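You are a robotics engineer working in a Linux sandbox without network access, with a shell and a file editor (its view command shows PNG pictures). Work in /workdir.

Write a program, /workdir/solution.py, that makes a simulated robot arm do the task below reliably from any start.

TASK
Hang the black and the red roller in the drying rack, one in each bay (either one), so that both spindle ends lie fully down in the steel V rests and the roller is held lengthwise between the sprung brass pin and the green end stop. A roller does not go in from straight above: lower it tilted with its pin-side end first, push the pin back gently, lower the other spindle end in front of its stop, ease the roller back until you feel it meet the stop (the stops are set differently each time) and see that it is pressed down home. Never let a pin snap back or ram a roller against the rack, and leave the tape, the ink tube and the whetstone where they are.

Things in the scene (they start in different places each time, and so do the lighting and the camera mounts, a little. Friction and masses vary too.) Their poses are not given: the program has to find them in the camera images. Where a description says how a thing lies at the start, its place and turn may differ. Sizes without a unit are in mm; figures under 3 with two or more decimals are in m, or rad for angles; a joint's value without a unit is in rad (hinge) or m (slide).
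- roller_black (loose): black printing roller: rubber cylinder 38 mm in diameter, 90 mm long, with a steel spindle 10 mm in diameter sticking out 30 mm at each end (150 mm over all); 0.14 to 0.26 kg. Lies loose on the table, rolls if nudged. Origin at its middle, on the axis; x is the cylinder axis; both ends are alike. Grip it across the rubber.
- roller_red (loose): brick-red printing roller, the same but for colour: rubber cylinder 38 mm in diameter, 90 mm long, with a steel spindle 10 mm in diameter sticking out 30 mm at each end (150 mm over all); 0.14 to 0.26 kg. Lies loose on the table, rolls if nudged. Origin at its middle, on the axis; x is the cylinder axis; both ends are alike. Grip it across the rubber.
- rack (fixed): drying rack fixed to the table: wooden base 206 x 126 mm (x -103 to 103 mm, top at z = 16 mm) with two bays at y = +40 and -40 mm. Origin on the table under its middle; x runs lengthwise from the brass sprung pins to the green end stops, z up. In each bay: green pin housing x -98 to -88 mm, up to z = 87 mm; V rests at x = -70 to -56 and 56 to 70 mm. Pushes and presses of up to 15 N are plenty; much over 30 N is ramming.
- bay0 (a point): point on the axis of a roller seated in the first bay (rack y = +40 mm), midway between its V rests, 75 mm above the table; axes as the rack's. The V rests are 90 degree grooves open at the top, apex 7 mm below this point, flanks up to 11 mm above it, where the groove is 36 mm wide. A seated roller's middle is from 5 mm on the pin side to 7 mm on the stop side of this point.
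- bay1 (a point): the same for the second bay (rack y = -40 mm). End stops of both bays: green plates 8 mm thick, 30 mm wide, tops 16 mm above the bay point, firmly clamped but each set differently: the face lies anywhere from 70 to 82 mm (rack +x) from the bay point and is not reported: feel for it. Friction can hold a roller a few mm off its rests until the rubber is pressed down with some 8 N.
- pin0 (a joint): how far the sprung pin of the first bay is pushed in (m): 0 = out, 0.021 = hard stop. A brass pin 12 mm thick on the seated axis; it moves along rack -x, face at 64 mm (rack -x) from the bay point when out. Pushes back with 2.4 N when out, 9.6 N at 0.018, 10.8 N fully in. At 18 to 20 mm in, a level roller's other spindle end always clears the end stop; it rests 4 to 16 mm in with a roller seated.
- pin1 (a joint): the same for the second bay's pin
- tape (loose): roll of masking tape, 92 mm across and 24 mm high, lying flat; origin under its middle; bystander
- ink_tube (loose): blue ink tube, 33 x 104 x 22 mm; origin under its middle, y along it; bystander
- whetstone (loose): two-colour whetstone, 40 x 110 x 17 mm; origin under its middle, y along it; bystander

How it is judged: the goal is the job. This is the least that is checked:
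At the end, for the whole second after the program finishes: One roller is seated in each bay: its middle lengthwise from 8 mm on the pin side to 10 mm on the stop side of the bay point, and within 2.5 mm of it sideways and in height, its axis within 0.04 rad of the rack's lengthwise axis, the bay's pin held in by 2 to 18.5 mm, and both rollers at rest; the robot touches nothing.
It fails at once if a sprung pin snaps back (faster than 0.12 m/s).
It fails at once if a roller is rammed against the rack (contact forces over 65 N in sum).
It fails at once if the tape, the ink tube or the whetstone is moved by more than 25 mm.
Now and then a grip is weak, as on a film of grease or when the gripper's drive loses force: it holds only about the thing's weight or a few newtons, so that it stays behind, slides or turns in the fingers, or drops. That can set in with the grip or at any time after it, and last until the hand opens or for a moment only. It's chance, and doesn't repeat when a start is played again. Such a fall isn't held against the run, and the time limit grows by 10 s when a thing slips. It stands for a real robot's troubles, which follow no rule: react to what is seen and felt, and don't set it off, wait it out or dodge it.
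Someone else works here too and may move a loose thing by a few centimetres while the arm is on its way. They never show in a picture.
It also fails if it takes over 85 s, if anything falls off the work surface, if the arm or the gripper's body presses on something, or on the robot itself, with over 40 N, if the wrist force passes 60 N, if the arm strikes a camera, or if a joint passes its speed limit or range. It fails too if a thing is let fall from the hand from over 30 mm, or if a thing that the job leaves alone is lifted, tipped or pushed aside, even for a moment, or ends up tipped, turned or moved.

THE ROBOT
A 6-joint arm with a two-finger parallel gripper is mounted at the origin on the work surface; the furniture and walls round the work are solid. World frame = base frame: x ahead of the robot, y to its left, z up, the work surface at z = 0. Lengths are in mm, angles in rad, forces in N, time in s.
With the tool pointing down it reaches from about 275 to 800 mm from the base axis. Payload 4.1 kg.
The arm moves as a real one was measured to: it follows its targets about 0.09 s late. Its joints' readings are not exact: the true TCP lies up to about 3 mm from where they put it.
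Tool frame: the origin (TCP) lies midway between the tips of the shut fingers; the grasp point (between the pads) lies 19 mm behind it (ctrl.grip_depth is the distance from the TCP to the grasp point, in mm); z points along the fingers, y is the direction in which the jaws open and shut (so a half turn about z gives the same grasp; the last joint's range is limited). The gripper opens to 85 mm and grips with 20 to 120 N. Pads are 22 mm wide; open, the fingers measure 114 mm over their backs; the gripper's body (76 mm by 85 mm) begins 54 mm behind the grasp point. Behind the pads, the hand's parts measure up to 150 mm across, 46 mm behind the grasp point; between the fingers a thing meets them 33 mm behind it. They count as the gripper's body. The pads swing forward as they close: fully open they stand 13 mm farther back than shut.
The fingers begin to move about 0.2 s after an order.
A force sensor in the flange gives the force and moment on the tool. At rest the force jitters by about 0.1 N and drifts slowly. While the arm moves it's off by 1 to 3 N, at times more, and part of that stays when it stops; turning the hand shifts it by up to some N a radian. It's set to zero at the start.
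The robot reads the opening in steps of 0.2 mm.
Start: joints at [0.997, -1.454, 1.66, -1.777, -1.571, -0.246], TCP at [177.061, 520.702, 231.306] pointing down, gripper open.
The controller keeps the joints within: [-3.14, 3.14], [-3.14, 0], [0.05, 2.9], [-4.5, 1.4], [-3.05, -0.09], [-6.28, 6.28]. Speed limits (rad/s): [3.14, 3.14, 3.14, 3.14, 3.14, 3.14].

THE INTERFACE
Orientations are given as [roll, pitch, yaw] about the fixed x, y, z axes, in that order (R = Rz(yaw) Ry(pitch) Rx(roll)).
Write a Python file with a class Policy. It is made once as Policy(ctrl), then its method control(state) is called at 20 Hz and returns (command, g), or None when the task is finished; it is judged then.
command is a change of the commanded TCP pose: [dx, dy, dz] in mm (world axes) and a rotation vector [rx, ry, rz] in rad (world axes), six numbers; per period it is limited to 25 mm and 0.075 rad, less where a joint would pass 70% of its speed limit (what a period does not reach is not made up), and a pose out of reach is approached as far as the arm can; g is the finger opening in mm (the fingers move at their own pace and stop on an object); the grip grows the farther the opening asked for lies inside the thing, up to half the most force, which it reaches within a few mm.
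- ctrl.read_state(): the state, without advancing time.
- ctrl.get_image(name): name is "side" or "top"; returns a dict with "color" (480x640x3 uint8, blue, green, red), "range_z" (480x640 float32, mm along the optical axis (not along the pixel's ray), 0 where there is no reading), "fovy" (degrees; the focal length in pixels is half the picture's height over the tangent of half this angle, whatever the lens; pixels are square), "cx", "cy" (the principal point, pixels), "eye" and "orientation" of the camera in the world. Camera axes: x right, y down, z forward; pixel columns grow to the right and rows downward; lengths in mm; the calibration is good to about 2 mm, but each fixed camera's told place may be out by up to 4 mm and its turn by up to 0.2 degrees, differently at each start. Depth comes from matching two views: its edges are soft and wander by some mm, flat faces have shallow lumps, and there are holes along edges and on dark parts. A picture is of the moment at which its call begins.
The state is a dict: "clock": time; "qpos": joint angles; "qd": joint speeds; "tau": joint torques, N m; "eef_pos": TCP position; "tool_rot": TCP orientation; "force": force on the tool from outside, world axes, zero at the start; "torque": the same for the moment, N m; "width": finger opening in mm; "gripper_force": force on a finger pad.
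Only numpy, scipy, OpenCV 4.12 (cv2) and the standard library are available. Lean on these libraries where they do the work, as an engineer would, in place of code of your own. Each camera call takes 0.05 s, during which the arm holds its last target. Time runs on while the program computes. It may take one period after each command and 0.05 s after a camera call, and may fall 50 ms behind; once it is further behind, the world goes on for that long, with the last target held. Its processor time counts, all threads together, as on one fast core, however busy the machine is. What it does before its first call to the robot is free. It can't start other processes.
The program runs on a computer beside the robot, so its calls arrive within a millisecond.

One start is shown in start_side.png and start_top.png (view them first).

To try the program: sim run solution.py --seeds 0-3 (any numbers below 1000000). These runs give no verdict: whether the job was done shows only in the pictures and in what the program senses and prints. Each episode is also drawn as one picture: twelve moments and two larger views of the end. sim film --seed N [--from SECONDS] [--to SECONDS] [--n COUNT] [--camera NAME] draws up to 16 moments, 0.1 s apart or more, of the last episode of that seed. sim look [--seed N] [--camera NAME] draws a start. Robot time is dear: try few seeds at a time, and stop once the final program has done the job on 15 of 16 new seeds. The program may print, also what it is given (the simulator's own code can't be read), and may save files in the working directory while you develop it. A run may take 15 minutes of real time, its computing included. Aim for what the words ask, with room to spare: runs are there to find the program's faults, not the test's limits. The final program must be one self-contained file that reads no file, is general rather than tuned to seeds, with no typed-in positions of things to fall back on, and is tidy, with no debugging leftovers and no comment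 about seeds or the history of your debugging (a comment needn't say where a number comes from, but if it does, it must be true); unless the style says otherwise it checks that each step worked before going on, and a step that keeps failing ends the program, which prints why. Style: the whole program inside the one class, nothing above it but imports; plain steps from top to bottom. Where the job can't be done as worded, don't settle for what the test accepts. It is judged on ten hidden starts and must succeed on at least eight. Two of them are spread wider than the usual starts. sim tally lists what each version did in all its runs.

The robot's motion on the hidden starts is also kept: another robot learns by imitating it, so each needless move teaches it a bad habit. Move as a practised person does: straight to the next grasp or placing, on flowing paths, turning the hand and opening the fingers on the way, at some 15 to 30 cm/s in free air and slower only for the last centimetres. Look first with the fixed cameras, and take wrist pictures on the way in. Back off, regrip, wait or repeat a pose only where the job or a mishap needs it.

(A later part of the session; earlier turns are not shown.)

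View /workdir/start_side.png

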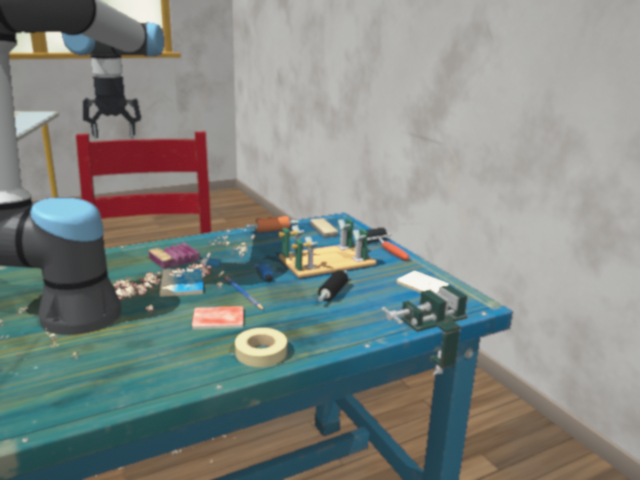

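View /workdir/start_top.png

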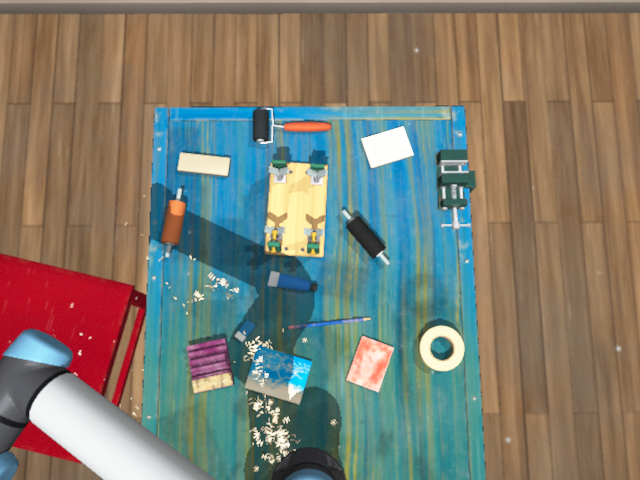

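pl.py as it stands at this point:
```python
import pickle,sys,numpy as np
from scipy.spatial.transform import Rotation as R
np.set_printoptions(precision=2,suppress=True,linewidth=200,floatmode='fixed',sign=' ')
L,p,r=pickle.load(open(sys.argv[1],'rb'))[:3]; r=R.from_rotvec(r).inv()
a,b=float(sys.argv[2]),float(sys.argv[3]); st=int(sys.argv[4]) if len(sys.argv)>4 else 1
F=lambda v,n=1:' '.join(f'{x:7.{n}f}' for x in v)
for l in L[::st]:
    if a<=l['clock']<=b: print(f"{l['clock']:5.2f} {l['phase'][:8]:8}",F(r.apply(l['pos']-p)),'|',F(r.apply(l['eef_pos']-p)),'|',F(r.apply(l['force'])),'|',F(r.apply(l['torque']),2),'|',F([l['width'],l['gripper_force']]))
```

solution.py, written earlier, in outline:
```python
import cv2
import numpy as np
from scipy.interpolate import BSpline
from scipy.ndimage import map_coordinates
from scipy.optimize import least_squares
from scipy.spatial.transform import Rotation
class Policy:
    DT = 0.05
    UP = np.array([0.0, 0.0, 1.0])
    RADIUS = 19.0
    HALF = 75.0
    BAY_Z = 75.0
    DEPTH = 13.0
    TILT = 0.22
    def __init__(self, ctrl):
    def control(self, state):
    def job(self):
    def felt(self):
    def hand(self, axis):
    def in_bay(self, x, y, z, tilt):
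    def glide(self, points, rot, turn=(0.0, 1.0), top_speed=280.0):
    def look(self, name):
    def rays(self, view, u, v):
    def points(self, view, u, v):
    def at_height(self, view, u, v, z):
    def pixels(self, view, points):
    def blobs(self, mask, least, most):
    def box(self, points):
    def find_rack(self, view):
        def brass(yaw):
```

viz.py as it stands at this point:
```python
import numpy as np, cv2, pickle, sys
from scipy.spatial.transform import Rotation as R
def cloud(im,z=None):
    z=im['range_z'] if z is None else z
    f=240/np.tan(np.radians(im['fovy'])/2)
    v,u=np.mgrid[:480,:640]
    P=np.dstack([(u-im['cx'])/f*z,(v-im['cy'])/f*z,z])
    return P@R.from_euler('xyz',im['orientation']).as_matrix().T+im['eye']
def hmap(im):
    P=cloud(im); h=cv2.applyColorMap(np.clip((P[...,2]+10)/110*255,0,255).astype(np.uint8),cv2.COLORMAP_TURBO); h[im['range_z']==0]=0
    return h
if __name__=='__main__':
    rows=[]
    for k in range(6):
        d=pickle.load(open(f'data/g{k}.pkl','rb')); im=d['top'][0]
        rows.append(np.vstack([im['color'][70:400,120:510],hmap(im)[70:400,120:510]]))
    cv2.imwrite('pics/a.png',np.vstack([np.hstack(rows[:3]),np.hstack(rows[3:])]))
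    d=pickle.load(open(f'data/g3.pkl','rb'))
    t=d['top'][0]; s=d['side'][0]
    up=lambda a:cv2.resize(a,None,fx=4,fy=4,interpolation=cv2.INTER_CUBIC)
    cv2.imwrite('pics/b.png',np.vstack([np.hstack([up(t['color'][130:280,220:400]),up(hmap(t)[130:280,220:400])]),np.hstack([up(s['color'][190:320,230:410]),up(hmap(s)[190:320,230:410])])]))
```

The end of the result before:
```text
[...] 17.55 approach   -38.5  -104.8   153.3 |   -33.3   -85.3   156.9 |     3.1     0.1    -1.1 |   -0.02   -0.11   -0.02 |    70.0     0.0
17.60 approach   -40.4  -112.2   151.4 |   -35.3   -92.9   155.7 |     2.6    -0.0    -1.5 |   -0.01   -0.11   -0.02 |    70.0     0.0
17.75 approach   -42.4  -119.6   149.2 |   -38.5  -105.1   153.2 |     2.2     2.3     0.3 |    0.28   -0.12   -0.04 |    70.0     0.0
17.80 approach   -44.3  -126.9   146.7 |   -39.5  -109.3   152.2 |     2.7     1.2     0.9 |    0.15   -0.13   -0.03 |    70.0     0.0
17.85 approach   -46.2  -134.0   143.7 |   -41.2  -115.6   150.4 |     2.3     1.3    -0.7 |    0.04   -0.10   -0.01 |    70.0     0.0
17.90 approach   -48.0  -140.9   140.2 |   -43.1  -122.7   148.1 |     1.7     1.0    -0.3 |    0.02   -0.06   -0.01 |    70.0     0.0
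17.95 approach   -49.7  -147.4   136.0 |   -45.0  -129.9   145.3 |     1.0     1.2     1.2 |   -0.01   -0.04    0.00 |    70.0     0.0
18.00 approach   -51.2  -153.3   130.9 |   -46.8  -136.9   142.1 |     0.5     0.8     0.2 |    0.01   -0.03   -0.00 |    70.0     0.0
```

```bash
cd /workdir; rm logs/580.pkl; python3 pl.py logs/L580.pkl 7.3 11.4; python3 pl.py logs/L580.pkl 24 34 2 | cut -c1-16,40-130; python3 - <<'E'
import pickle,cv2,numpy as np
I=pickle.load(open('logs/I580.pkl','rb'))
T=[]
for t,ph,p,a,b in I[3:15]:
    x=np.vstack([a['color'][100:330,130:400],b['color'][130:310,170:440]]); x=cv2.resize(x,None,fx=1.3,fy=1.3); cv2.putText(x,f'{t:.1f} {p.round()}',(3,15),0,.5,(255,255,255)); T.append(x)
cv2.imwrite('pics/a.png',np.vstack([np.hstack(T[:4]),np.hstack(T[4:8]),np.hstack(T[8:])]))
E
```

View /workdir/pics/a.png

```text
 7.30 carry       19.0    40.0    81.7 |    18.9    40.0    83.5 |     5.8    -4.7    -1.2 |   -0.15    0.25   -0.10 |    36.2    60.1
 7.35 settle      19.0    40.0    81.7 |    18.8    40.0    82.3 |     5.8    -4.5    -1.3 |   -0.14    0.29   -0.10 |    36.2    60.1
 7.50 settle      19.0    40.0    81.7 |    18.8    40.0    81.4 |     5.9    -5.0    -1.2 |   -0.15    0.28   -0.11 |    36.2    60.1
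 7.55 settle      19.0    40.0    81.7 |    18.9    40.0    81.4 |     5.7    -4.8    -1.0 |   -0.14    0.27   -0.09 |    36.2    60.1
 7.60 settle      19.0    40.0    81.7 |    18.9    40.0    81.4 |     5.8    -4.8    -1.2 |   -0.15    0.27   -0.09 |    36.2    60.1
 7.65 settle      19.0    40.0    81.7 |    18.8    40.0    81.4 |     5.9    -4.8    -1.1 |   -0.13    0.28   -0.12 |    36.2    60.1
 7.70 settle      19.0    40.0    81.7 |    18.9    40.0    81.4 |     5.8    -4.8    -1.1 |   -0.16    0.27   -0.10 |    36.2    60.1
 7.75 settle      19.0    40.0    81.7 |    18.9    40.0    81.4 |     5.8    -4.7    -1.4 |   -0.13    0.27   -0.11 |    36.2    60.1
 7.80 settle      19.0    40.0    81.7 |    18.9    40.0    81.4 |     6.0    -4.5    -1.3 |   -0.15    0.26   -0.11 |    36.2    60.1
 7.85 push        18.3    40.0    81.7 |    18.8    40.0    81.4 |     5.8    -4.8    -1.4 |   -0.15    0.27   -0.10 |    36.2    60.1
 8.00 push        17.5    40.0    81.7 |    18.8    40.0    81.4 |     6.0    -4.5    -1.2 |   -0.14    0.22   -0.12 |    36.2    60.1
 8.05 push        16.8    40.0    81.7 |    18.4    40.0    81.4 |     6.2    -4.0    -1.4 |   -0.12    0.23   -0.12 |    36.2    60.1
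 8.10 push        16.0    40.0    81.7 |    17.8    40.0    81.4 |     6.3    -3.8    -0.9 |   -0.10    0.22   -0.10 |    36.2    60.1
 8.15 push        15.3    40.0    81.7 |    17.0    40.0    81.4 |     5.8    -4.2    -0.9 |   -0.11    0.24   -0.10 |    36.2    60.1
 8.20 push        14.5    40.0    81.7 |    16.3    40.0    81.4 |     5.9    -4.4    -1.0 |   -0.11    0.25   -0.10 |    36.2    60.1
 8.25 push        13.8    40.0    81.7 |    15.6    40.0    81.5 |     5.7    -4.9    -0.6 |   -0.13    0.24   -0.11 |    36.2    60.1
 8.30 push        13.0    40.0    81.7 |    14.8    40.0    81.5 |     5.8    -4.6    -0.8 |   -0.12    0.25   -0.10 |    36.2    60.1
 8.35 push        12.3    40.0    81.7 |    14.0    40.0    81.4 |     5.4    -5.2    -0.2 |   -0.11    0.24   -0.08 |    36.2    60.1
 8.40 push        11.5    40.0    81.7 |    13.3    40.0    81.5 |     5.3    -4.9    -0.6 |   -0.12    0.27   -0.08 |    36.2    60.1
 8.45 push        10.8    40.0    81.7 |    12.5    40.0    81.5 |     5.4    -4.5    -0.4 |   -0.11    0.26   -0.09 |    36.2    60.1
 8.50 push        10.0    40.0    81.7 |    11.9    40.0    81.5 |     8.8    -4.2    -0.7 |   -0.09   -0.48   -0.10 |    36.2    60.1
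 8.55 push         9.3    40.0    81.7 |    11.3    40.0    81.6 |     8.5    -4.2    -1.0 |   -0.06   -0.54   -0.10 |    36.2    60.1
 8.60 push         8.5    40.0    81.7 |    10.6    40.0    81.7 |     9.1    -4.6    -1.1 |   -0.08   -0.60   -0.11 |    36.2    60.1
 8.65 push         7.8    40.0    81.7 |     9.9    40.0    81.7 |     9.2    -4.9    -1.2 |   -0.08   -0.67   -0.10 |    36.2    60.1
 8.70 push         7.0    40.0    81.7 |     9.1    40.0    81.7 |     9.4    -4.4    -0.9 |   -0.04   -0.75   -0.09 |    36.2    60.1
 8.75 push         6.3    40.0    81.7 |     8.4    40.0    81.8 |     9.8    -4.1    -1.3 |   -0.04   -0.82   -0.10 |    36.2    60.1
 8.80 push         5.5    40.0    81.7 |     7.7    40.0    81.8 |    10.3    -4.2    -1.1 |   -0.04   -0.89   -0.11 |    36.2    60.1
 8.85 push         4.8    40.0    81.7 |     7.0    40.0    81.8 |    10.2    -4.0    -1.2 |   -0.03   -0.98   -0.12 |    36.2    60.1
 8.90 push         4.0    40.0    81.7 |     6.3    40.0    81.8 |    10.4    -4.3    -1.3 |   -0.05   -1.03   -0.10 |    36.2    60.1
 8.95 push         3.3    40.0    81.7 |     5.5    40.0    81.9 |    10.2    -4.6    -0.9 |   -0.04   -1.11   -0.11 |    36.2    60.1
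 9.00 push         2.5    40.0    81.7 |     4.8    39.9    81.9 |    10.9    -4.7    -0.7 |   -0.05   -1.19   -0.12 |    36.2    60.1
 9.05 push         1.8    40.0    81.7 |     4.1    40.0    81.9 |    10.8    -5.1    -1.2 |   -0.08   -1.22   -0.11 |    36.2    60.1
 9.10 push         1.0    40.0    81.7 |     3.3    39.9    81.9 |    11.0    -4.6    -1.2 |   -0.08   -1.31   -0.11 |    36.2    60.1
 9.15 push         0.3    40.0    81.7 |     2.6    39.9    81.9 |    11.7    -4.5    -1.0 |   -0.05   -1.36   -0.12 |    36.2    60.1
 9.20 push        -0.5    40.0    81.7 |     1.9    39.9    82.0 |    12.0    -4.7    -0.9 |   -0.05   -1.45   -0.11 |    36.2    60.1
 9.25 push        -1.2    40.0    81.7 |     1.2    39.9    82.0 |    12.1    -4.5    -0.5 |   -0.04   -1.53   -0.12 |    36.2    60.2
 9.30 push        -2.0    40.0    81.7 |     0.5    39.9    82.0 |    12.7    -4.5    -0.6 |   -0.03   -1.60   -0.11 |    36.2    60.2
 9.35 push        -2.7    40.0    81.7 |    -0.3    39.9    82.0 |    13.4    -4.2    -0.8 |   -0.03   -1.69   -0.12 |    36.2    60.2
 9.40 push        -3.5    40.0    81.7 |    -1.0    39.9    82.0 |    13.3    -4.3    -0.9 |   -0.03   -1.73   -0.10 |    36.2    60.2
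 9.45 push        -4.2    40.0    81.7 |    -1.7    39.9    82.1 |    13.3    -4.3    -1.0 |   -0.04   -1.82   -0.10 |    36.2    60.2
 9.50 push        -4.5    40.0    81.7 |    -2.4    39.9    82.1 |    13.8    -4.3    -1.4 |   -0.04   -1.92   -0.10 |    36.2    60.2
 9.55 push        -4.7    40.0    81.7 |    -3.1    39.9    82.1 |    14.0    -4.4    -1.1 |   -0.03   -1.95   -0.11 |    36.2    60.2
 9.60 push        -5.0    40.0    81.7 |    -3.6    39.9    82.1 |    14.3    -4.6    -0.8 |   -0.05   -2.01   -0.12 |    36.2    60.2
 9.65 push        -5.2    40.0    81.7 |    -3.9    39.9    82.2 |    14.3    -4.9    -0.8 |   -0.03   -2.04   -0.14 |    36.2    60.2
 9.70 push        -5.5    40.0    81.7 |    -4.1    39.9    82.1 |    14.4    -4.9    -0.9 |   -0.04   -2.06   -0.11 |    36.2    60.2
 9.75 push        -5.7    40.0    81.7 |    -4.4    39.9    82.2 |    14.4    -5.1    -1.0 |   -0.03   -2.10   -0.12 |    36.2    60.2
 9.80 push        -6.0    40.0    81.7 |    -4.6    39.9    82.2 |    14.7    -4.6    -1.1 |   -0.03   -2.14   -0.12 |    36.2    60.2
 9.85 push        -6.2    40.0    81.7 |    -4.9    39.9    82.2 |    15.1    -4.6    -0.5 |   -0.05   -2.16   -0.13 |    36.2    60.2
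 9.90 push        -6.5    40.0    81.7 |    -5.1    39.9    82.2 |    14.7    -4.6    -0.7 |   -0.05   -2.20   -0.12 |    36.2    60.2
 9.95 push        -6.7    40.0    81.7 |    -5.3    39.9    82.2 |    15.0    -4.8    -0.3 |   -0.03   -2.21   -0.14 |    36.2    60.2
10.00 push        -7.0    40.0    81.7 |    -5.6    39.9    82.2 |    15.1    -5.0    -0.6 |   -0.07   -2.24   -0.11 |    36.2    60.2
10.05 push        -7.2    40.0    81.7 |    -5.8    39.9    82.2 |    14.8    -4.8    -0.7 |   -0.03   -2.25   -0.11 |    36.2    60.2
10.10 push        -7.5    40.0    81.7 |    -6.1    39.9    82.2 |    15.1    -4.7    -0.3 |   -0.03   -2.28   -0.11 |    36.2    60.2
10.15 push        -7.7    40.0    81.7 |    -6.3    39.9    82.2 |    15.4    -4.3    -0.5 |   -0.03   -2.30   -0.11 |    36.2    60.2
10.20 push        -8.0    40.0    81.7 |    -6.5    39.9    82.2 |    15.4    -4.6    -0.6 |   -0.01   -2.33   -0.10 |    36.2    60.2
10.25 push        -8.2    40.0    81.7 |    -6.8    39.9    82.2 |    15.3    -4.6    -0.3 |   -0.02   -2.35   -0.13 |    36.2    60.2
10.30 push        -8.5    40.0    81.7 |    -7.0    39.9    82.3 |    15.9    -4.7    -0.4 |   -0.01   -2.40   -0.13 |    36.2    60.2
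10.35 push        -8.7    40.0    81.7 |    -7.3    39.9    82.3 |    15.9    -4.8    -0.6 |   -0.01   -2.40   -0.13 |    36.2    60.2
10.40 push        -9.0    40.0    81.7 |    -7.5    39.9    82.3 |    15.8    -4.3    -0.5 |   -0.01   -2.44   -0.11 |    36.2    60.2
10.45 push        -9.2    40.0    81.7 |    -7.7    39.9    82.3 |    15.9    -4.1    -0.8 |   -0.02   -2.45   -0.12 |    36.2    60.2
10.50 push        -9.5    40.0    81.7 |    -8.0    39.9    82.3 |    16.0    -4.0    -0.5 |   -0.00   -2.48   -0.12 |    36.2    60.2
10.55 push        -9.7    40.0    81.7 |    -8.2    39.9    82.3 |    16.1    -4.0    -0.6 |    0.01   -2.50   -0.12 |    36.2    60.2
10.60 push       -10.0    40.0    81.7 |    -8.4    39.9    82.3 |    16.5    -4.1    -0.3 |   -0.01   -2.53   -0.12 |    36.2    60.2
10.65 push       -10.2    40.0    81.7 |    -8.7    39.9    82.3 |    16.5    -4.2    -0.4 |   -0.01   -2.56   -0.12 |    36.2    60.2
10.70 push       -10.5    40.0    81.7 |    -8.9    39.9    82.3 |    16.8    -4.1    -0.4 |   -0.00   -2.57   -0.12 |    36.2    60.2
10.75 push       -10.7    40.0    81.7 |    -9.2    39.9    82.3 |    16.1    -4.2    -0.4 |    0.00   -2.60   -0.12 |    36.2    60.2
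10.80 push       -11.0    40.0    81.7 |    -9.4    39.9    82.3 |    16.4    -4.2    -0.5 |   -0.00   -2.62   -0.11 |    36.2    60.2
10.85 push       -11.2    40.0    81.7 |    -9.7    39.9    82.3 |    16.6    -4.1    -0.4 |    0.01   -2.68   -0.09 |    36.2    60.2
10.90 push       -11.5    40.0    81.7 |    -9.9    39.9    82.4 |    18.4    -3.8    -0.1 |    0.03   -3.12   -0.12 |    36.2    60.3
10.95 push       -11.7    40.0    81.7 |   -10.0    39.9    82.5 |    19.7    -3.8    -0.4 |    0.06   -3.49   -0.11 |    36.2    60.3
11.00 hold       -11.7    40.0    81.7 |   -10.1    39.9    82.6 |    21.5    -3.6    -0.8 |    0.09   -3.89   -0.11 |    36.2    60.3
11.15 hold       -11.7    40.0    81.7 |   -10.2    39.9    82.8 |    22.6    -3.7    -1.0 |    0.12   -4.29   -0.10 |    36.2    60.4
11.20 hold       -11.7    40.0    81.7 |   -10.2    39.9    82.8 |    22.8    -3.7    -0.7 |    0.13   -4.29   -0.10 |    36.2    60.4
11.25 hold       -11.7    40.0    81.7 |   -10.2    39.9    82.8 |    22.7    -3.8    -0.8 |    0.15   -4.31   -0.10 |    36.2    60.4
11.30 hold       -11.7    40.0    81.7 |   -10.2    39.9    82.8 |    22.7    -3.7    -0.7 |    0.13   -4.29   -0.10 |    36.2    60.4
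11.35 back       -11.5    40.0    81.7 |   -10.2    39.9    82.8 |    22.6    -3.7    -0.8 |    0.13   -4.29   -0.10 |    36.2    60.4
24.05 settle    |    18.8   -40.0    81.3 |     5.4    -4.2    -2.1 |   -0.13    0.30   -0.08 |    36.2    
24.15 settle    |    18.8   -40.0    81.4 |     5.5    -4.4    -1.7 |   -0.14    0.31   -0.10 |    36.2    
24.25 settle    |    18.8   -40.0    81.4 |     5.5    -4.2    -1.8 |   -0.14    0.32   -0.09 |    36.2    
24.35 settle    |    18.8   -40.0    81.4 |     5.6    -4.2    -2.1 |   -0.14    0.31   -0.10 |    36.2    
24.55 push      |    18.8   -40.0    81.4 |     6.0    -4.3    -2.1 |   -0.14    0.28   -0.08 |    36.2    
24.65 push      |    17.7   -40.0    81.4 |     5.0    -4.4    -1.4 |   -0.13    0.30   -0.10 |    36.2    
24.75 push      |    16.3   -40.0    81.4 |     4.5    -4.5    -1.7 |   -0.13    0.33   -0.09 |    36.2    
24.85 push      |    14.8   -40.0    81.4 |     5.2    -4.6    -1.7 |   -0.14    0.32   -0.09 |    36.2    
24.95 push      |    13.3   -40.0    81.4 |     5.4    -4.5    -1.8 |   -0.14    0.32   -0.10 |    36.2    
25.05 push      |    11.8   -40.0    81.4 |     5.8    -4.8    -1.8 |   -0.14    0.31   -0.10 |    36.2    
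25.15 push      |    10.3   -40.0    81.4 |     5.7    -4.6    -2.0 |   -0.14    0.29   -0.12 |    36.2    
25.25 push      |     9.0   -40.0    81.6 |     8.7    -5.0    -1.7 |   -0.11   -0.47   -0.11 |    36.2    
25.35 push      |     7.6   -40.0    81.7 |     8.4    -4.3    -1.8 |   -0.09   -0.61   -0.08 |    36.2    
25.45 push      |     6.1   -40.0    81.7 |     9.8    -4.2    -1.5 |   -0.08   -0.77   -0.11 |    36.2    
25.55 push      |     4.7   -40.0    81.7 |    10.0    -4.8    -1.2 |   -0.09   -0.90   -0.09 |    36.2    
25.65 push      |     3.2   -40.0    81.8 |    10.9    -4.3    -1.2 |   -0.05   -1.10   -0.11 |    36.2    
25.75 push      |     1.8   -40.0    81.9 |    11.1    -4.4    -0.4 |   -0.06   -1.22   -0.09 |    36.2    
25.85 push      |     0.3   -40.0    81.9 |    11.6    -4.4    -1.0 |   -0.04   -1.35   -0.09 |    36.2    
25.95 push      |    -1.1   -40.0    81.9 |    12.6    -4.3    -0.7 |   -0.04   -1.53   -0.11 |    36.2    
26.05 push      |    -2.6   -40.0    82.0 |    12.9    -4.2    -0.4 |   -0.03   -1.68   -0.11 |    36.2    
26.15 push      |    -4.0   -40.0    82.0 |    13.7    -4.7    -1.1 |   -0.05   -1.82   -0.12 |    36.2    
26.25 push      |    -5.2   -40.0    82.1 |    14.1    -4.5    -1.3 |   -0.05   -1.93   -0.12 |    36.2    
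26.35 push      |    -6.1   -40.0    82.1 |    14.3    -4.6    -1.6 |   -0.05   -1.98   -0.12 |    36.2    
26.45 push      |    -6.7   -40.0    82.1 |    14.3    -4.7    -1.6 |   -0.05   -2.06   -0.12 |    36.2    
26.55 push      |    -7.2   -40.1    82.1 |    14.5    -4.9    -1.8 |   -0.05   -2.13   -0.11 |    36.2    
26.65 push      |    -7.6   -40.1    82.2 |    14.6    -4.8    -1.7 |   -0.05   -2.17   -0.11 |    36.2    
26.75 push      |    -8.1   -40.1    82.2 |    14.9    -4.9    -1.7 |   -0.06   -2.22   -0.11 |    36.2    
26.85 push      |    -8.6   -40.1    82.2 |    14.7    -4.9    -1.5 |   -0.05   -2.26   -0.12 |    36.2    
26.95 push      |    -9.1   -40.1    82.2 |    15.2    -5.0    -1.7 |   -0.05   -2.32   -0.12 |    36.2    
27.05 push      |    -9.6   -40.1    82.2 |    15.4    -4.7    -1.6 |   -0.05   -2.37   -0.12 |    36.2    
27.15 push      |   -10.0   -40.1    82.2 |    16.1    -4.6    -1.6 |   -0.05   -2.44   -0.12 |    36.2    
27.25 push      |   -10.5   -40.1    82.2 |    16.4    -4.3    -1.9 |   -0.02   -2.49   -0.10 |    36.2    
27.35 push      |   -11.0   -40.1    82.3 |    16.6    -4.3    -2.0 |   -0.03   -2.55   -0.12 |    36.2    
27.45 push      |   -11.5   -40.1    82.3 |    16.7    -4.2    -1.4 |   -0.02   -2.59   -0.11 |    36.2    
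27.55 push      |   -12.0   -40.1    82.3 |    16.9    -4.0    -1.4 |   -0.01   -2.72   -0.11 |    36.2    
27.65 hold      |   -12.2   -40.1    82.5 |    20.3    -3.9    -1.3 |    0.04   -3.62   -0.10 |    36.2    
27.85 hold      |   -12.4   -40.1    82.7 |    21.5    -3.8    -1.4 |    0.08   -4.04   -0.08 |    36.2    
27.95 hold      |   -12.4   -40.1    82.7 |    21.9    -3.9    -1.2 |    0.08   -4.04   -0.08 |    36.2    
28.15 back      |   -12.3   -40.1    82.7 |    21.6    -3.9    -1.8 |    0.07   -3.94   -0.10 |    36.2    
28.25 back      |   -12.2   -40.1    82.6 |    18.6    -4.0    -1.9 |    0.04   -3.20   -0.11 |    36.2    
28.35 back      |   -12.0   -40.1    82.3 |    16.2    -4.2    -1.6 |    0.01   -2.57   -0.12 |    36.2    
28.45 back      |   -11.6   -40.1    82.2 |    15.8    -3.8    -1.5 |    0.02   -2.49   -0.10 |    36.2    
28.65 level     |   -11.0   -40.0    82.1 |    16.3    -4.1    -1.1 |    0.00   -2.49   -0.11 |    36.2    
28.75 level     |   -11.0   -40.0    81.1 |    15.2    -3.9    -1.2 |    0.01   -2.44   -0.12 |    36.2    
28.85 level     |   -10.9   -40.0    79.6 |    15.3    -3.7    -2.1 |    0.03   -2.46   -0.09 |    36.2    
28.95 level     |   -10.8   -40.0    78.1 |    15.6    -4.0    -1.5 |    0.00   -2.52   -0.10 |    36.2    
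29.05 level     |   -10.9   -40.0    76.5 |    15.3    -3.9    -2.0 |    0.01   -2.58   -0.11 |    36.2    
29.15 level     |   -10.9   -40.0    75.0 |    15.8    -4.7    -2.2 |   -0.02   -2.61   -0.11 |    36.2    
29.25 level     |   -11.0   -40.0    73.4 |    15.2    -4.2    -2.6 |    0.02   -2.65   -0.13 |    36.2    
29.35 level     |   -11.1   -40.0    71.9 |    15.4    -3.7    -1.6 |    0.02   -2.67   -0.10 |    36.2    
29.45 level     |   -11.2   -40.1    70.4 |    15.4    -3.9    -2.9 |   -0.00   -2.71   -0.13 |    36.2    
29.55 level     |   -11.4   -40.1    68.8 |    14.7    -3.4    -3.2 |    0.03   -2.73   -0.11 |    36.2    
29.65 level     |   -11.6   -40.0    67.3 |    15.6    -3.8    -4.1 |    0.01   -2.80   -0.13 |    36.2    
29.85 ease      |   -11.8   -40.0    65.4 |    15.4    -2.9    -3.3 |    0.06   -2.82   -0.11 |    36.2    
29.95 ease      |   -11.3   -40.0    65.3 |    14.8    -3.3    -3.3 |    0.03   -2.78   -0.08 |    36.2    
30.05 ease      |   -10.6   -40.0    65.4 |    14.9    -3.4    -3.3 |    0.03   -2.72   -0.10 |    36.2    
30.15 ease      |    -9.8   -40.0    65.3 |    14.4    -3.8    -2.8 |    0.02   -2.62   -0.11 |    36.2    
30.25 ease      |    -9.0   -40.0    65.3 |    14.0    -3.5    -3.2 |    0.04   -2.57   -0.10 |    36.2    
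30.35 ease      |    -8.3   -40.0    65.3 |    14.3    -3.5    -3.5 |    0.00   -2.49   -0.11 |    36.2    
30.45 ease      |    -7.5   -40.0    65.3 |    14.0    -3.7    -3.3 |    0.02   -2.40   -0.11 |    36.2    
30.55 ease      |    -6.8   -40.0    65.2 |    13.7    -4.3    -3.2 |    0.01   -2.32   -0.10 |    36.2    
30.65 ease      |    -6.0   -40.0    65.2 |    13.3    -3.7    -3.0 |    0.01   -2.25   -0.12 |    36.2    
30.75 ease      |    -5.2   -40.0    65.2 |    12.4    -3.6    -2.7 |    0.01   -2.17   -0.11 |    36.2    
30.85 ease      |    -4.4   -40.0    65.2 |    12.7    -3.6    -2.5 |   -0.01   -2.07   -0.12 |    36.2    
30.95 ease      |    -3.7   -40.0    65.2 |    11.8    -4.1    -2.2 |   -0.01   -2.00   -0.10 |    36.2    
31.05 ease      |    -2.9   -40.0    65.2 |    11.7    -4.0    -2.9 |   -0.04   -1.89   -0.12 |    36.2    
31.15 ease      |    -2.1   -40.0    65.2 |    11.7    -4.2    -2.4 |   -0.01   -1.84   -0.10 |    36.2    
31.25 ease      |    -1.3   -40.0    65.1 |    11.8    -3.9    -3.4 |   -0.03   -1.76   -0.10 |    36.2    
31.35 ease      |    -0.6   -40.0    65.1 |    11.2    -4.1    -3.0 |   -0.03   -1.67   -0.10 |    36.2    
31.45 ease      |     0.2   -40.0    65.1 |    10.8    -4.1    -2.8 |   -0.03   -1.60   -0.10 |    36.2    
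31.55 ease      |     1.0   -40.0    65.1 |    10.3    -4.2    -2.7 |   -0.05   -1.50   -0.10 |    36.2    
31.65 ease      |     1.7   -40.0    65.1 |     9.8    -4.3    -2.7 |   -0.04   -1.42   -0.10 |    36.2    
31.75 ease      |     2.5   -40.0    65.0 |     9.3    -3.9    -2.7 |   -0.03   -1.34   -0.08 |    36.2    
31.85 ease      |     3.3   -40.0    65.0 |     9.3    -3.6    -2.4 |   -0.04   -1.27   -0.11 |    36.2    
31.95 ease      |     4.0   -40.0    65.0 |     8.3    -4.0    -2.1 |   -0.04   -0.98   -0.10 |    36.2    
32.15 press     |     4.3   -40.0    64.8 |    -2.2    -5.2     3.5 |   -0.34    1.77   -0.12 |    36.2    
32.25 press     |     4.3   -40.0    64.6 |    -4.2    -5.2     6.7 |   -0.34    2.22   -0.12 |    36.2    
32.35 hold      |     4.3   -40.0    64.4 |    -7.6    -5.0    11.7 |   -0.35    2.97   -0.15 |    36.2    
32.55 hold      |     4.4   -39.9    64.4 |    -8.5    -5.3    13.7 |   -0.38    3.31   -0.19 |    36.2    
32.65 hold      |     4.4   -39.9    64.4 |    -8.4    -5.3    13.9 |   -0.39    3.31   -0.20 |    36.2    
32.85 open      |     4.4   -40.0    64.4 |    -8.8    -5.5    13.8 |   -0.37    3.31   -0.19 |    36.2    
32.95 open      |     4.4   -39.9    64.4 |    -8.3    -5.1    13.7 |   -0.39    3.31   -0.19 |    36.2    
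33.05 open      |     4.6   -40.0    64.1 |     5.7    -4.1     0.6 |   -0.12   -0.25   -0.05 |    42.2    
33.15 open      |     4.9   -40.0    64.1 |     5.4    -4.2     0.4 |   -0.14   -0.18   -0.05 |    55.4    
33.25 open      |     4.8   -40.0    64.0 |     5.3    -4.2     0.4 |   -0.15   -0.16   -0.07 |    55.9    
33.45 leave     |     4.8   -40.0    64.1 |     5.1    -4.0    -0.5 |   -0.16   -0.18   -0.07 |    55.9    
33.55 leave     |     4.6   -40.0    68.5 |     5.3    -4.7    -1.9 |   -0.16   -0.19   -0.06 |    55.9    
33.65 leave     |     4.6   -40.0    81.6 |     6.3    -4.3    -1.2 |   -0.17   -0.19   -0.07 |    55.9    
33.75 leave     |     4.9   -40.0   100.4 |     6.0    -4.8    -0.9 |   -0.16   -0.19   -0.06 |    55.9    
33.85 leave     |     5.0   -40.0   117.1 |     6.0    -5.5     1.0 |   -0.16   -0.18   -0.05 |    55.9    
33.95 leave     |     5.0   -40.0   129.7 |     5.3    -4.9     0.5 |   -0.18   -0.19   -0.08 |    55.9
```

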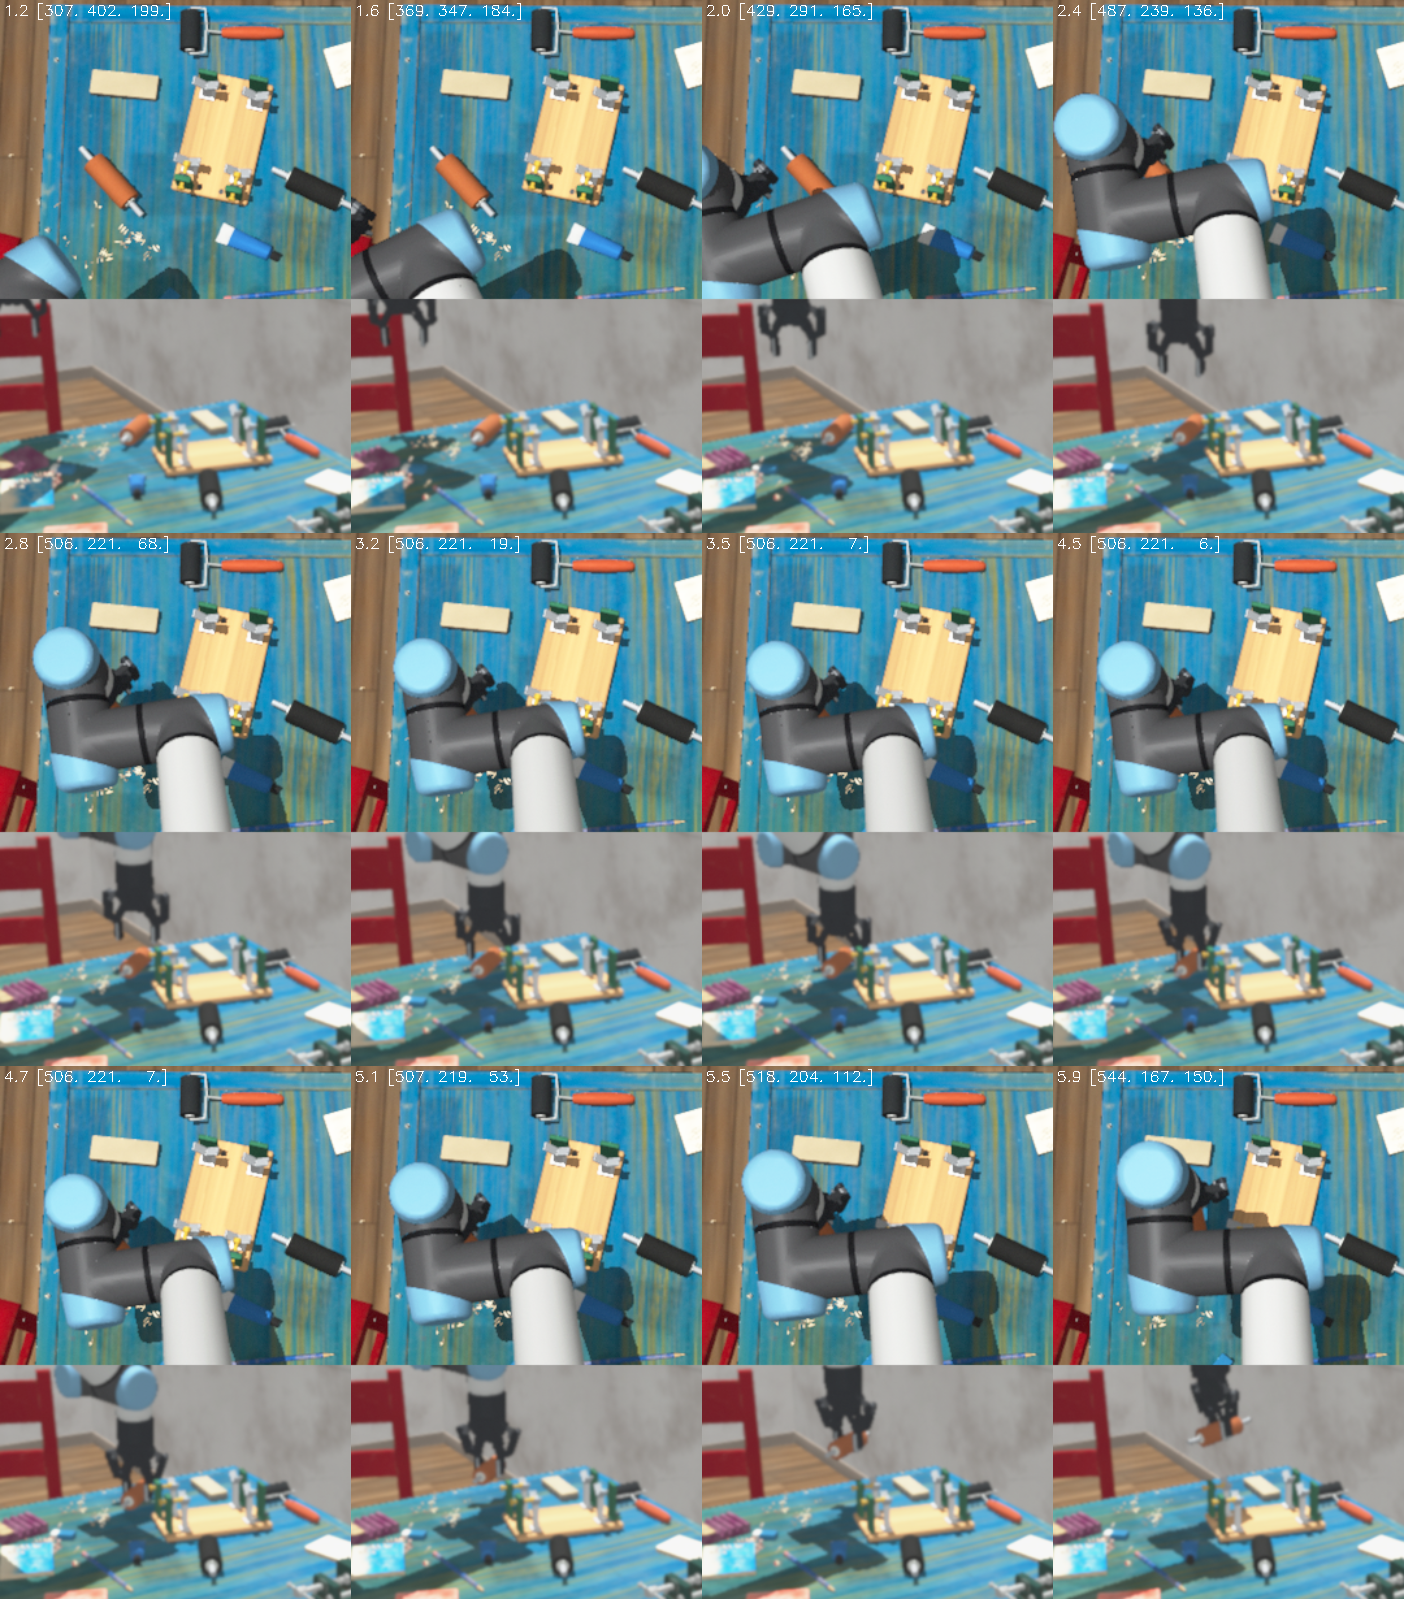

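```bash
cd /workdir; cat > tq.py <<'E'
from viz import *
import solution,io,contextlib
np.set_printoptions(precision=2,suppress=True,linewidth=170)
class C:
    def __init__(s,d): s.d=d; s.k=0
    def get_image(s,n): return dict(s.d[n][s.k])
I=pickle.load(open('logs/I580.pkl','rb'))
for k in range(7):
    d=pickle.load(open(f'data/g{k}.pkl','rb')) if k<6 else {'top':[i[3] for i in I],'side':[i[4] for i in I]}
    c=C(d); p=solution.Policy(c); v=p.look('top')
    for col in('black','red'):
        with contextlib.redirect_stdout(io.StringIO()): ce,ax=p.find_roller(v,col)
        u,w=p.pixels(v,ce); px=v['color'][int(w)-5:int(w)+6,int(u)-5:int(u)+6].reshape(-1,3)
        c.k=0; s0=p.look('side'); P=cloud(dict(s0,orientation=R.from_matrix(s0['turn']).as_euler('xyz')))-ce
        al=P@ax; rad=np.linalg.norm(P-al[...,None]*ax,axis=-1); m=(abs(al)<52)&(rad<26)&(P[...,2]>-5)&(s0['range_z']>0)
        m=cv2.erode(m.astype('u1'),np.ones((3,3)))>0
        out=[]
        for j in range(1,min(len(d['side']),10)):
            z=d['side'][j]['range_z']; df=(z-s0['range_z'])[m&(z>0)]; out.append(np.mean(abs(df)>14))
        z=d['side'][1]['range_z']; sh=[]
        for a in((0,6),(0,-6),(3,0),(-3,0)):
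            zz=np.roll(z,a,(0,1)); sh.append(np.mean(abs((zz-s0['range_z'])[m&(zz>0)])>14))
        print(k,col,px.min(0),px.max(0),m.sum(),np.array(out),'shifted',np.array(sh))
    T=v['color'][120:400,160:460].reshape(-1,3); print('  table',np.median(T,0))
a=I[6][3]['color']; print(a[285:300:3,350:380:6]); print(pickle.load(open('data/g0.pkl','rb'))['top'][0]['color'][385:400:5,240:300:15])
E
python3 tq.py
```

```text
0 black [34 33 33] [49 49 50] 274 [0.03 0.01] shifted [0.6  0.58 0.44 0.25]
0 red [ 45  75 141] [ 91 159 251] 158 [0.01 0.01] shifted [0.53 0.62 0.27 0.05]
  table [145. 140.  76.]
1 black [42 42 42] [55 58 57] 294 [0. 0.] shifted [0.5  0.46 0.24 0.14]
1 red [ 66 108 194] [ 84 141 236] 169 [0.01 0.08] shifted [0.78 0.6  0.45 0.07]
  table [149. 137.  77.]
2 black [24 26 24] [48 51 53] 386 [0. 0.] shifted [0.43 0.49 0.31 0.04]
2 red [ 49  87 167] [ 70 123 227] 159 [0.04 0.03] shifted [0.39 0.19 0.2  0.06]
  table [133. 133.  76.]
3 black [38 38 40] [54 57 56] 262 [0.   0.04] shifted [0.57 0.48 0.42 0.33]
3 red [ 59  94 165] [ 81 135 229] 124 [0.07 0.04] shifted [0.56 0.64 0.09 0.3 ]
  table [149. 140.  77.]
4 black [32 30 33] [48 47 51] 150 [0.03 0.02] shifted [0.55 0.69 0.33 0.39]
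4 red [ 60 115 218] [ 93 169 249] 514 [0.   0.01] shifted [0.11 0.15 0.24 0.01]
  table [155. 146.  80.]
5 black [29 29 30] [50 49 51] 460 [0.   0.02] shifted [0.49 0.47 0.2  0.08]
5 red [ 55  94 183] [ 83 137 243] 142 [0. 0.] shifted [0.22 0.14 0.16 0.04]
  table [165. 154.  83.]
6 black [39 40 41] [56 57 57] 263 [0.02 0.   0.03 0.   0.01 0.   0.02 0.03 0.04] shifted [0.56 0.53 0.48 0.22]
6 red [ 55  94 165] [ 80 134 230] 122 [0.   0.04 0.   0.03 0.   0.   0.01 0.02 0.01] shifted [0.44 0.63 0.33 0.1 ]
  table [149. 140.  77.]
[[[123 124  81]
  [131 124  72]
  [ 99 127 114]
  [119 126  90]
  [126 127  76]]

 [[117 125  85]
  [132 124  61]
  [ 91 131 120]
  [117 124  90]
  [127 124  71]]

 [[116 130 100]
  [129 122  60]
  [ 91 127 119]
  [117 123  81]
  [122 119  68]]

 [[107 132 108]
  [126 122  62]
  [ 90 124 114]
  [116 124  81]
  [124 124  74]]

 [[101 136 116]
  [124 123  72]
  [ 93 129 118]
  [118 125  82]
  [123 125  76]]]
[[[137 145  69]
  [ 57  65  45]
  [ 84  95  88]
  [126 147 160]]

 [[ 68  72  40]
  [ 57  65  47]
  [118 151 173]
  [ 60  78  68]]

 [[ 68  74  40]
  [ 54  63  44]
  [178 211 225]
  [ 58  72  59]]]
```

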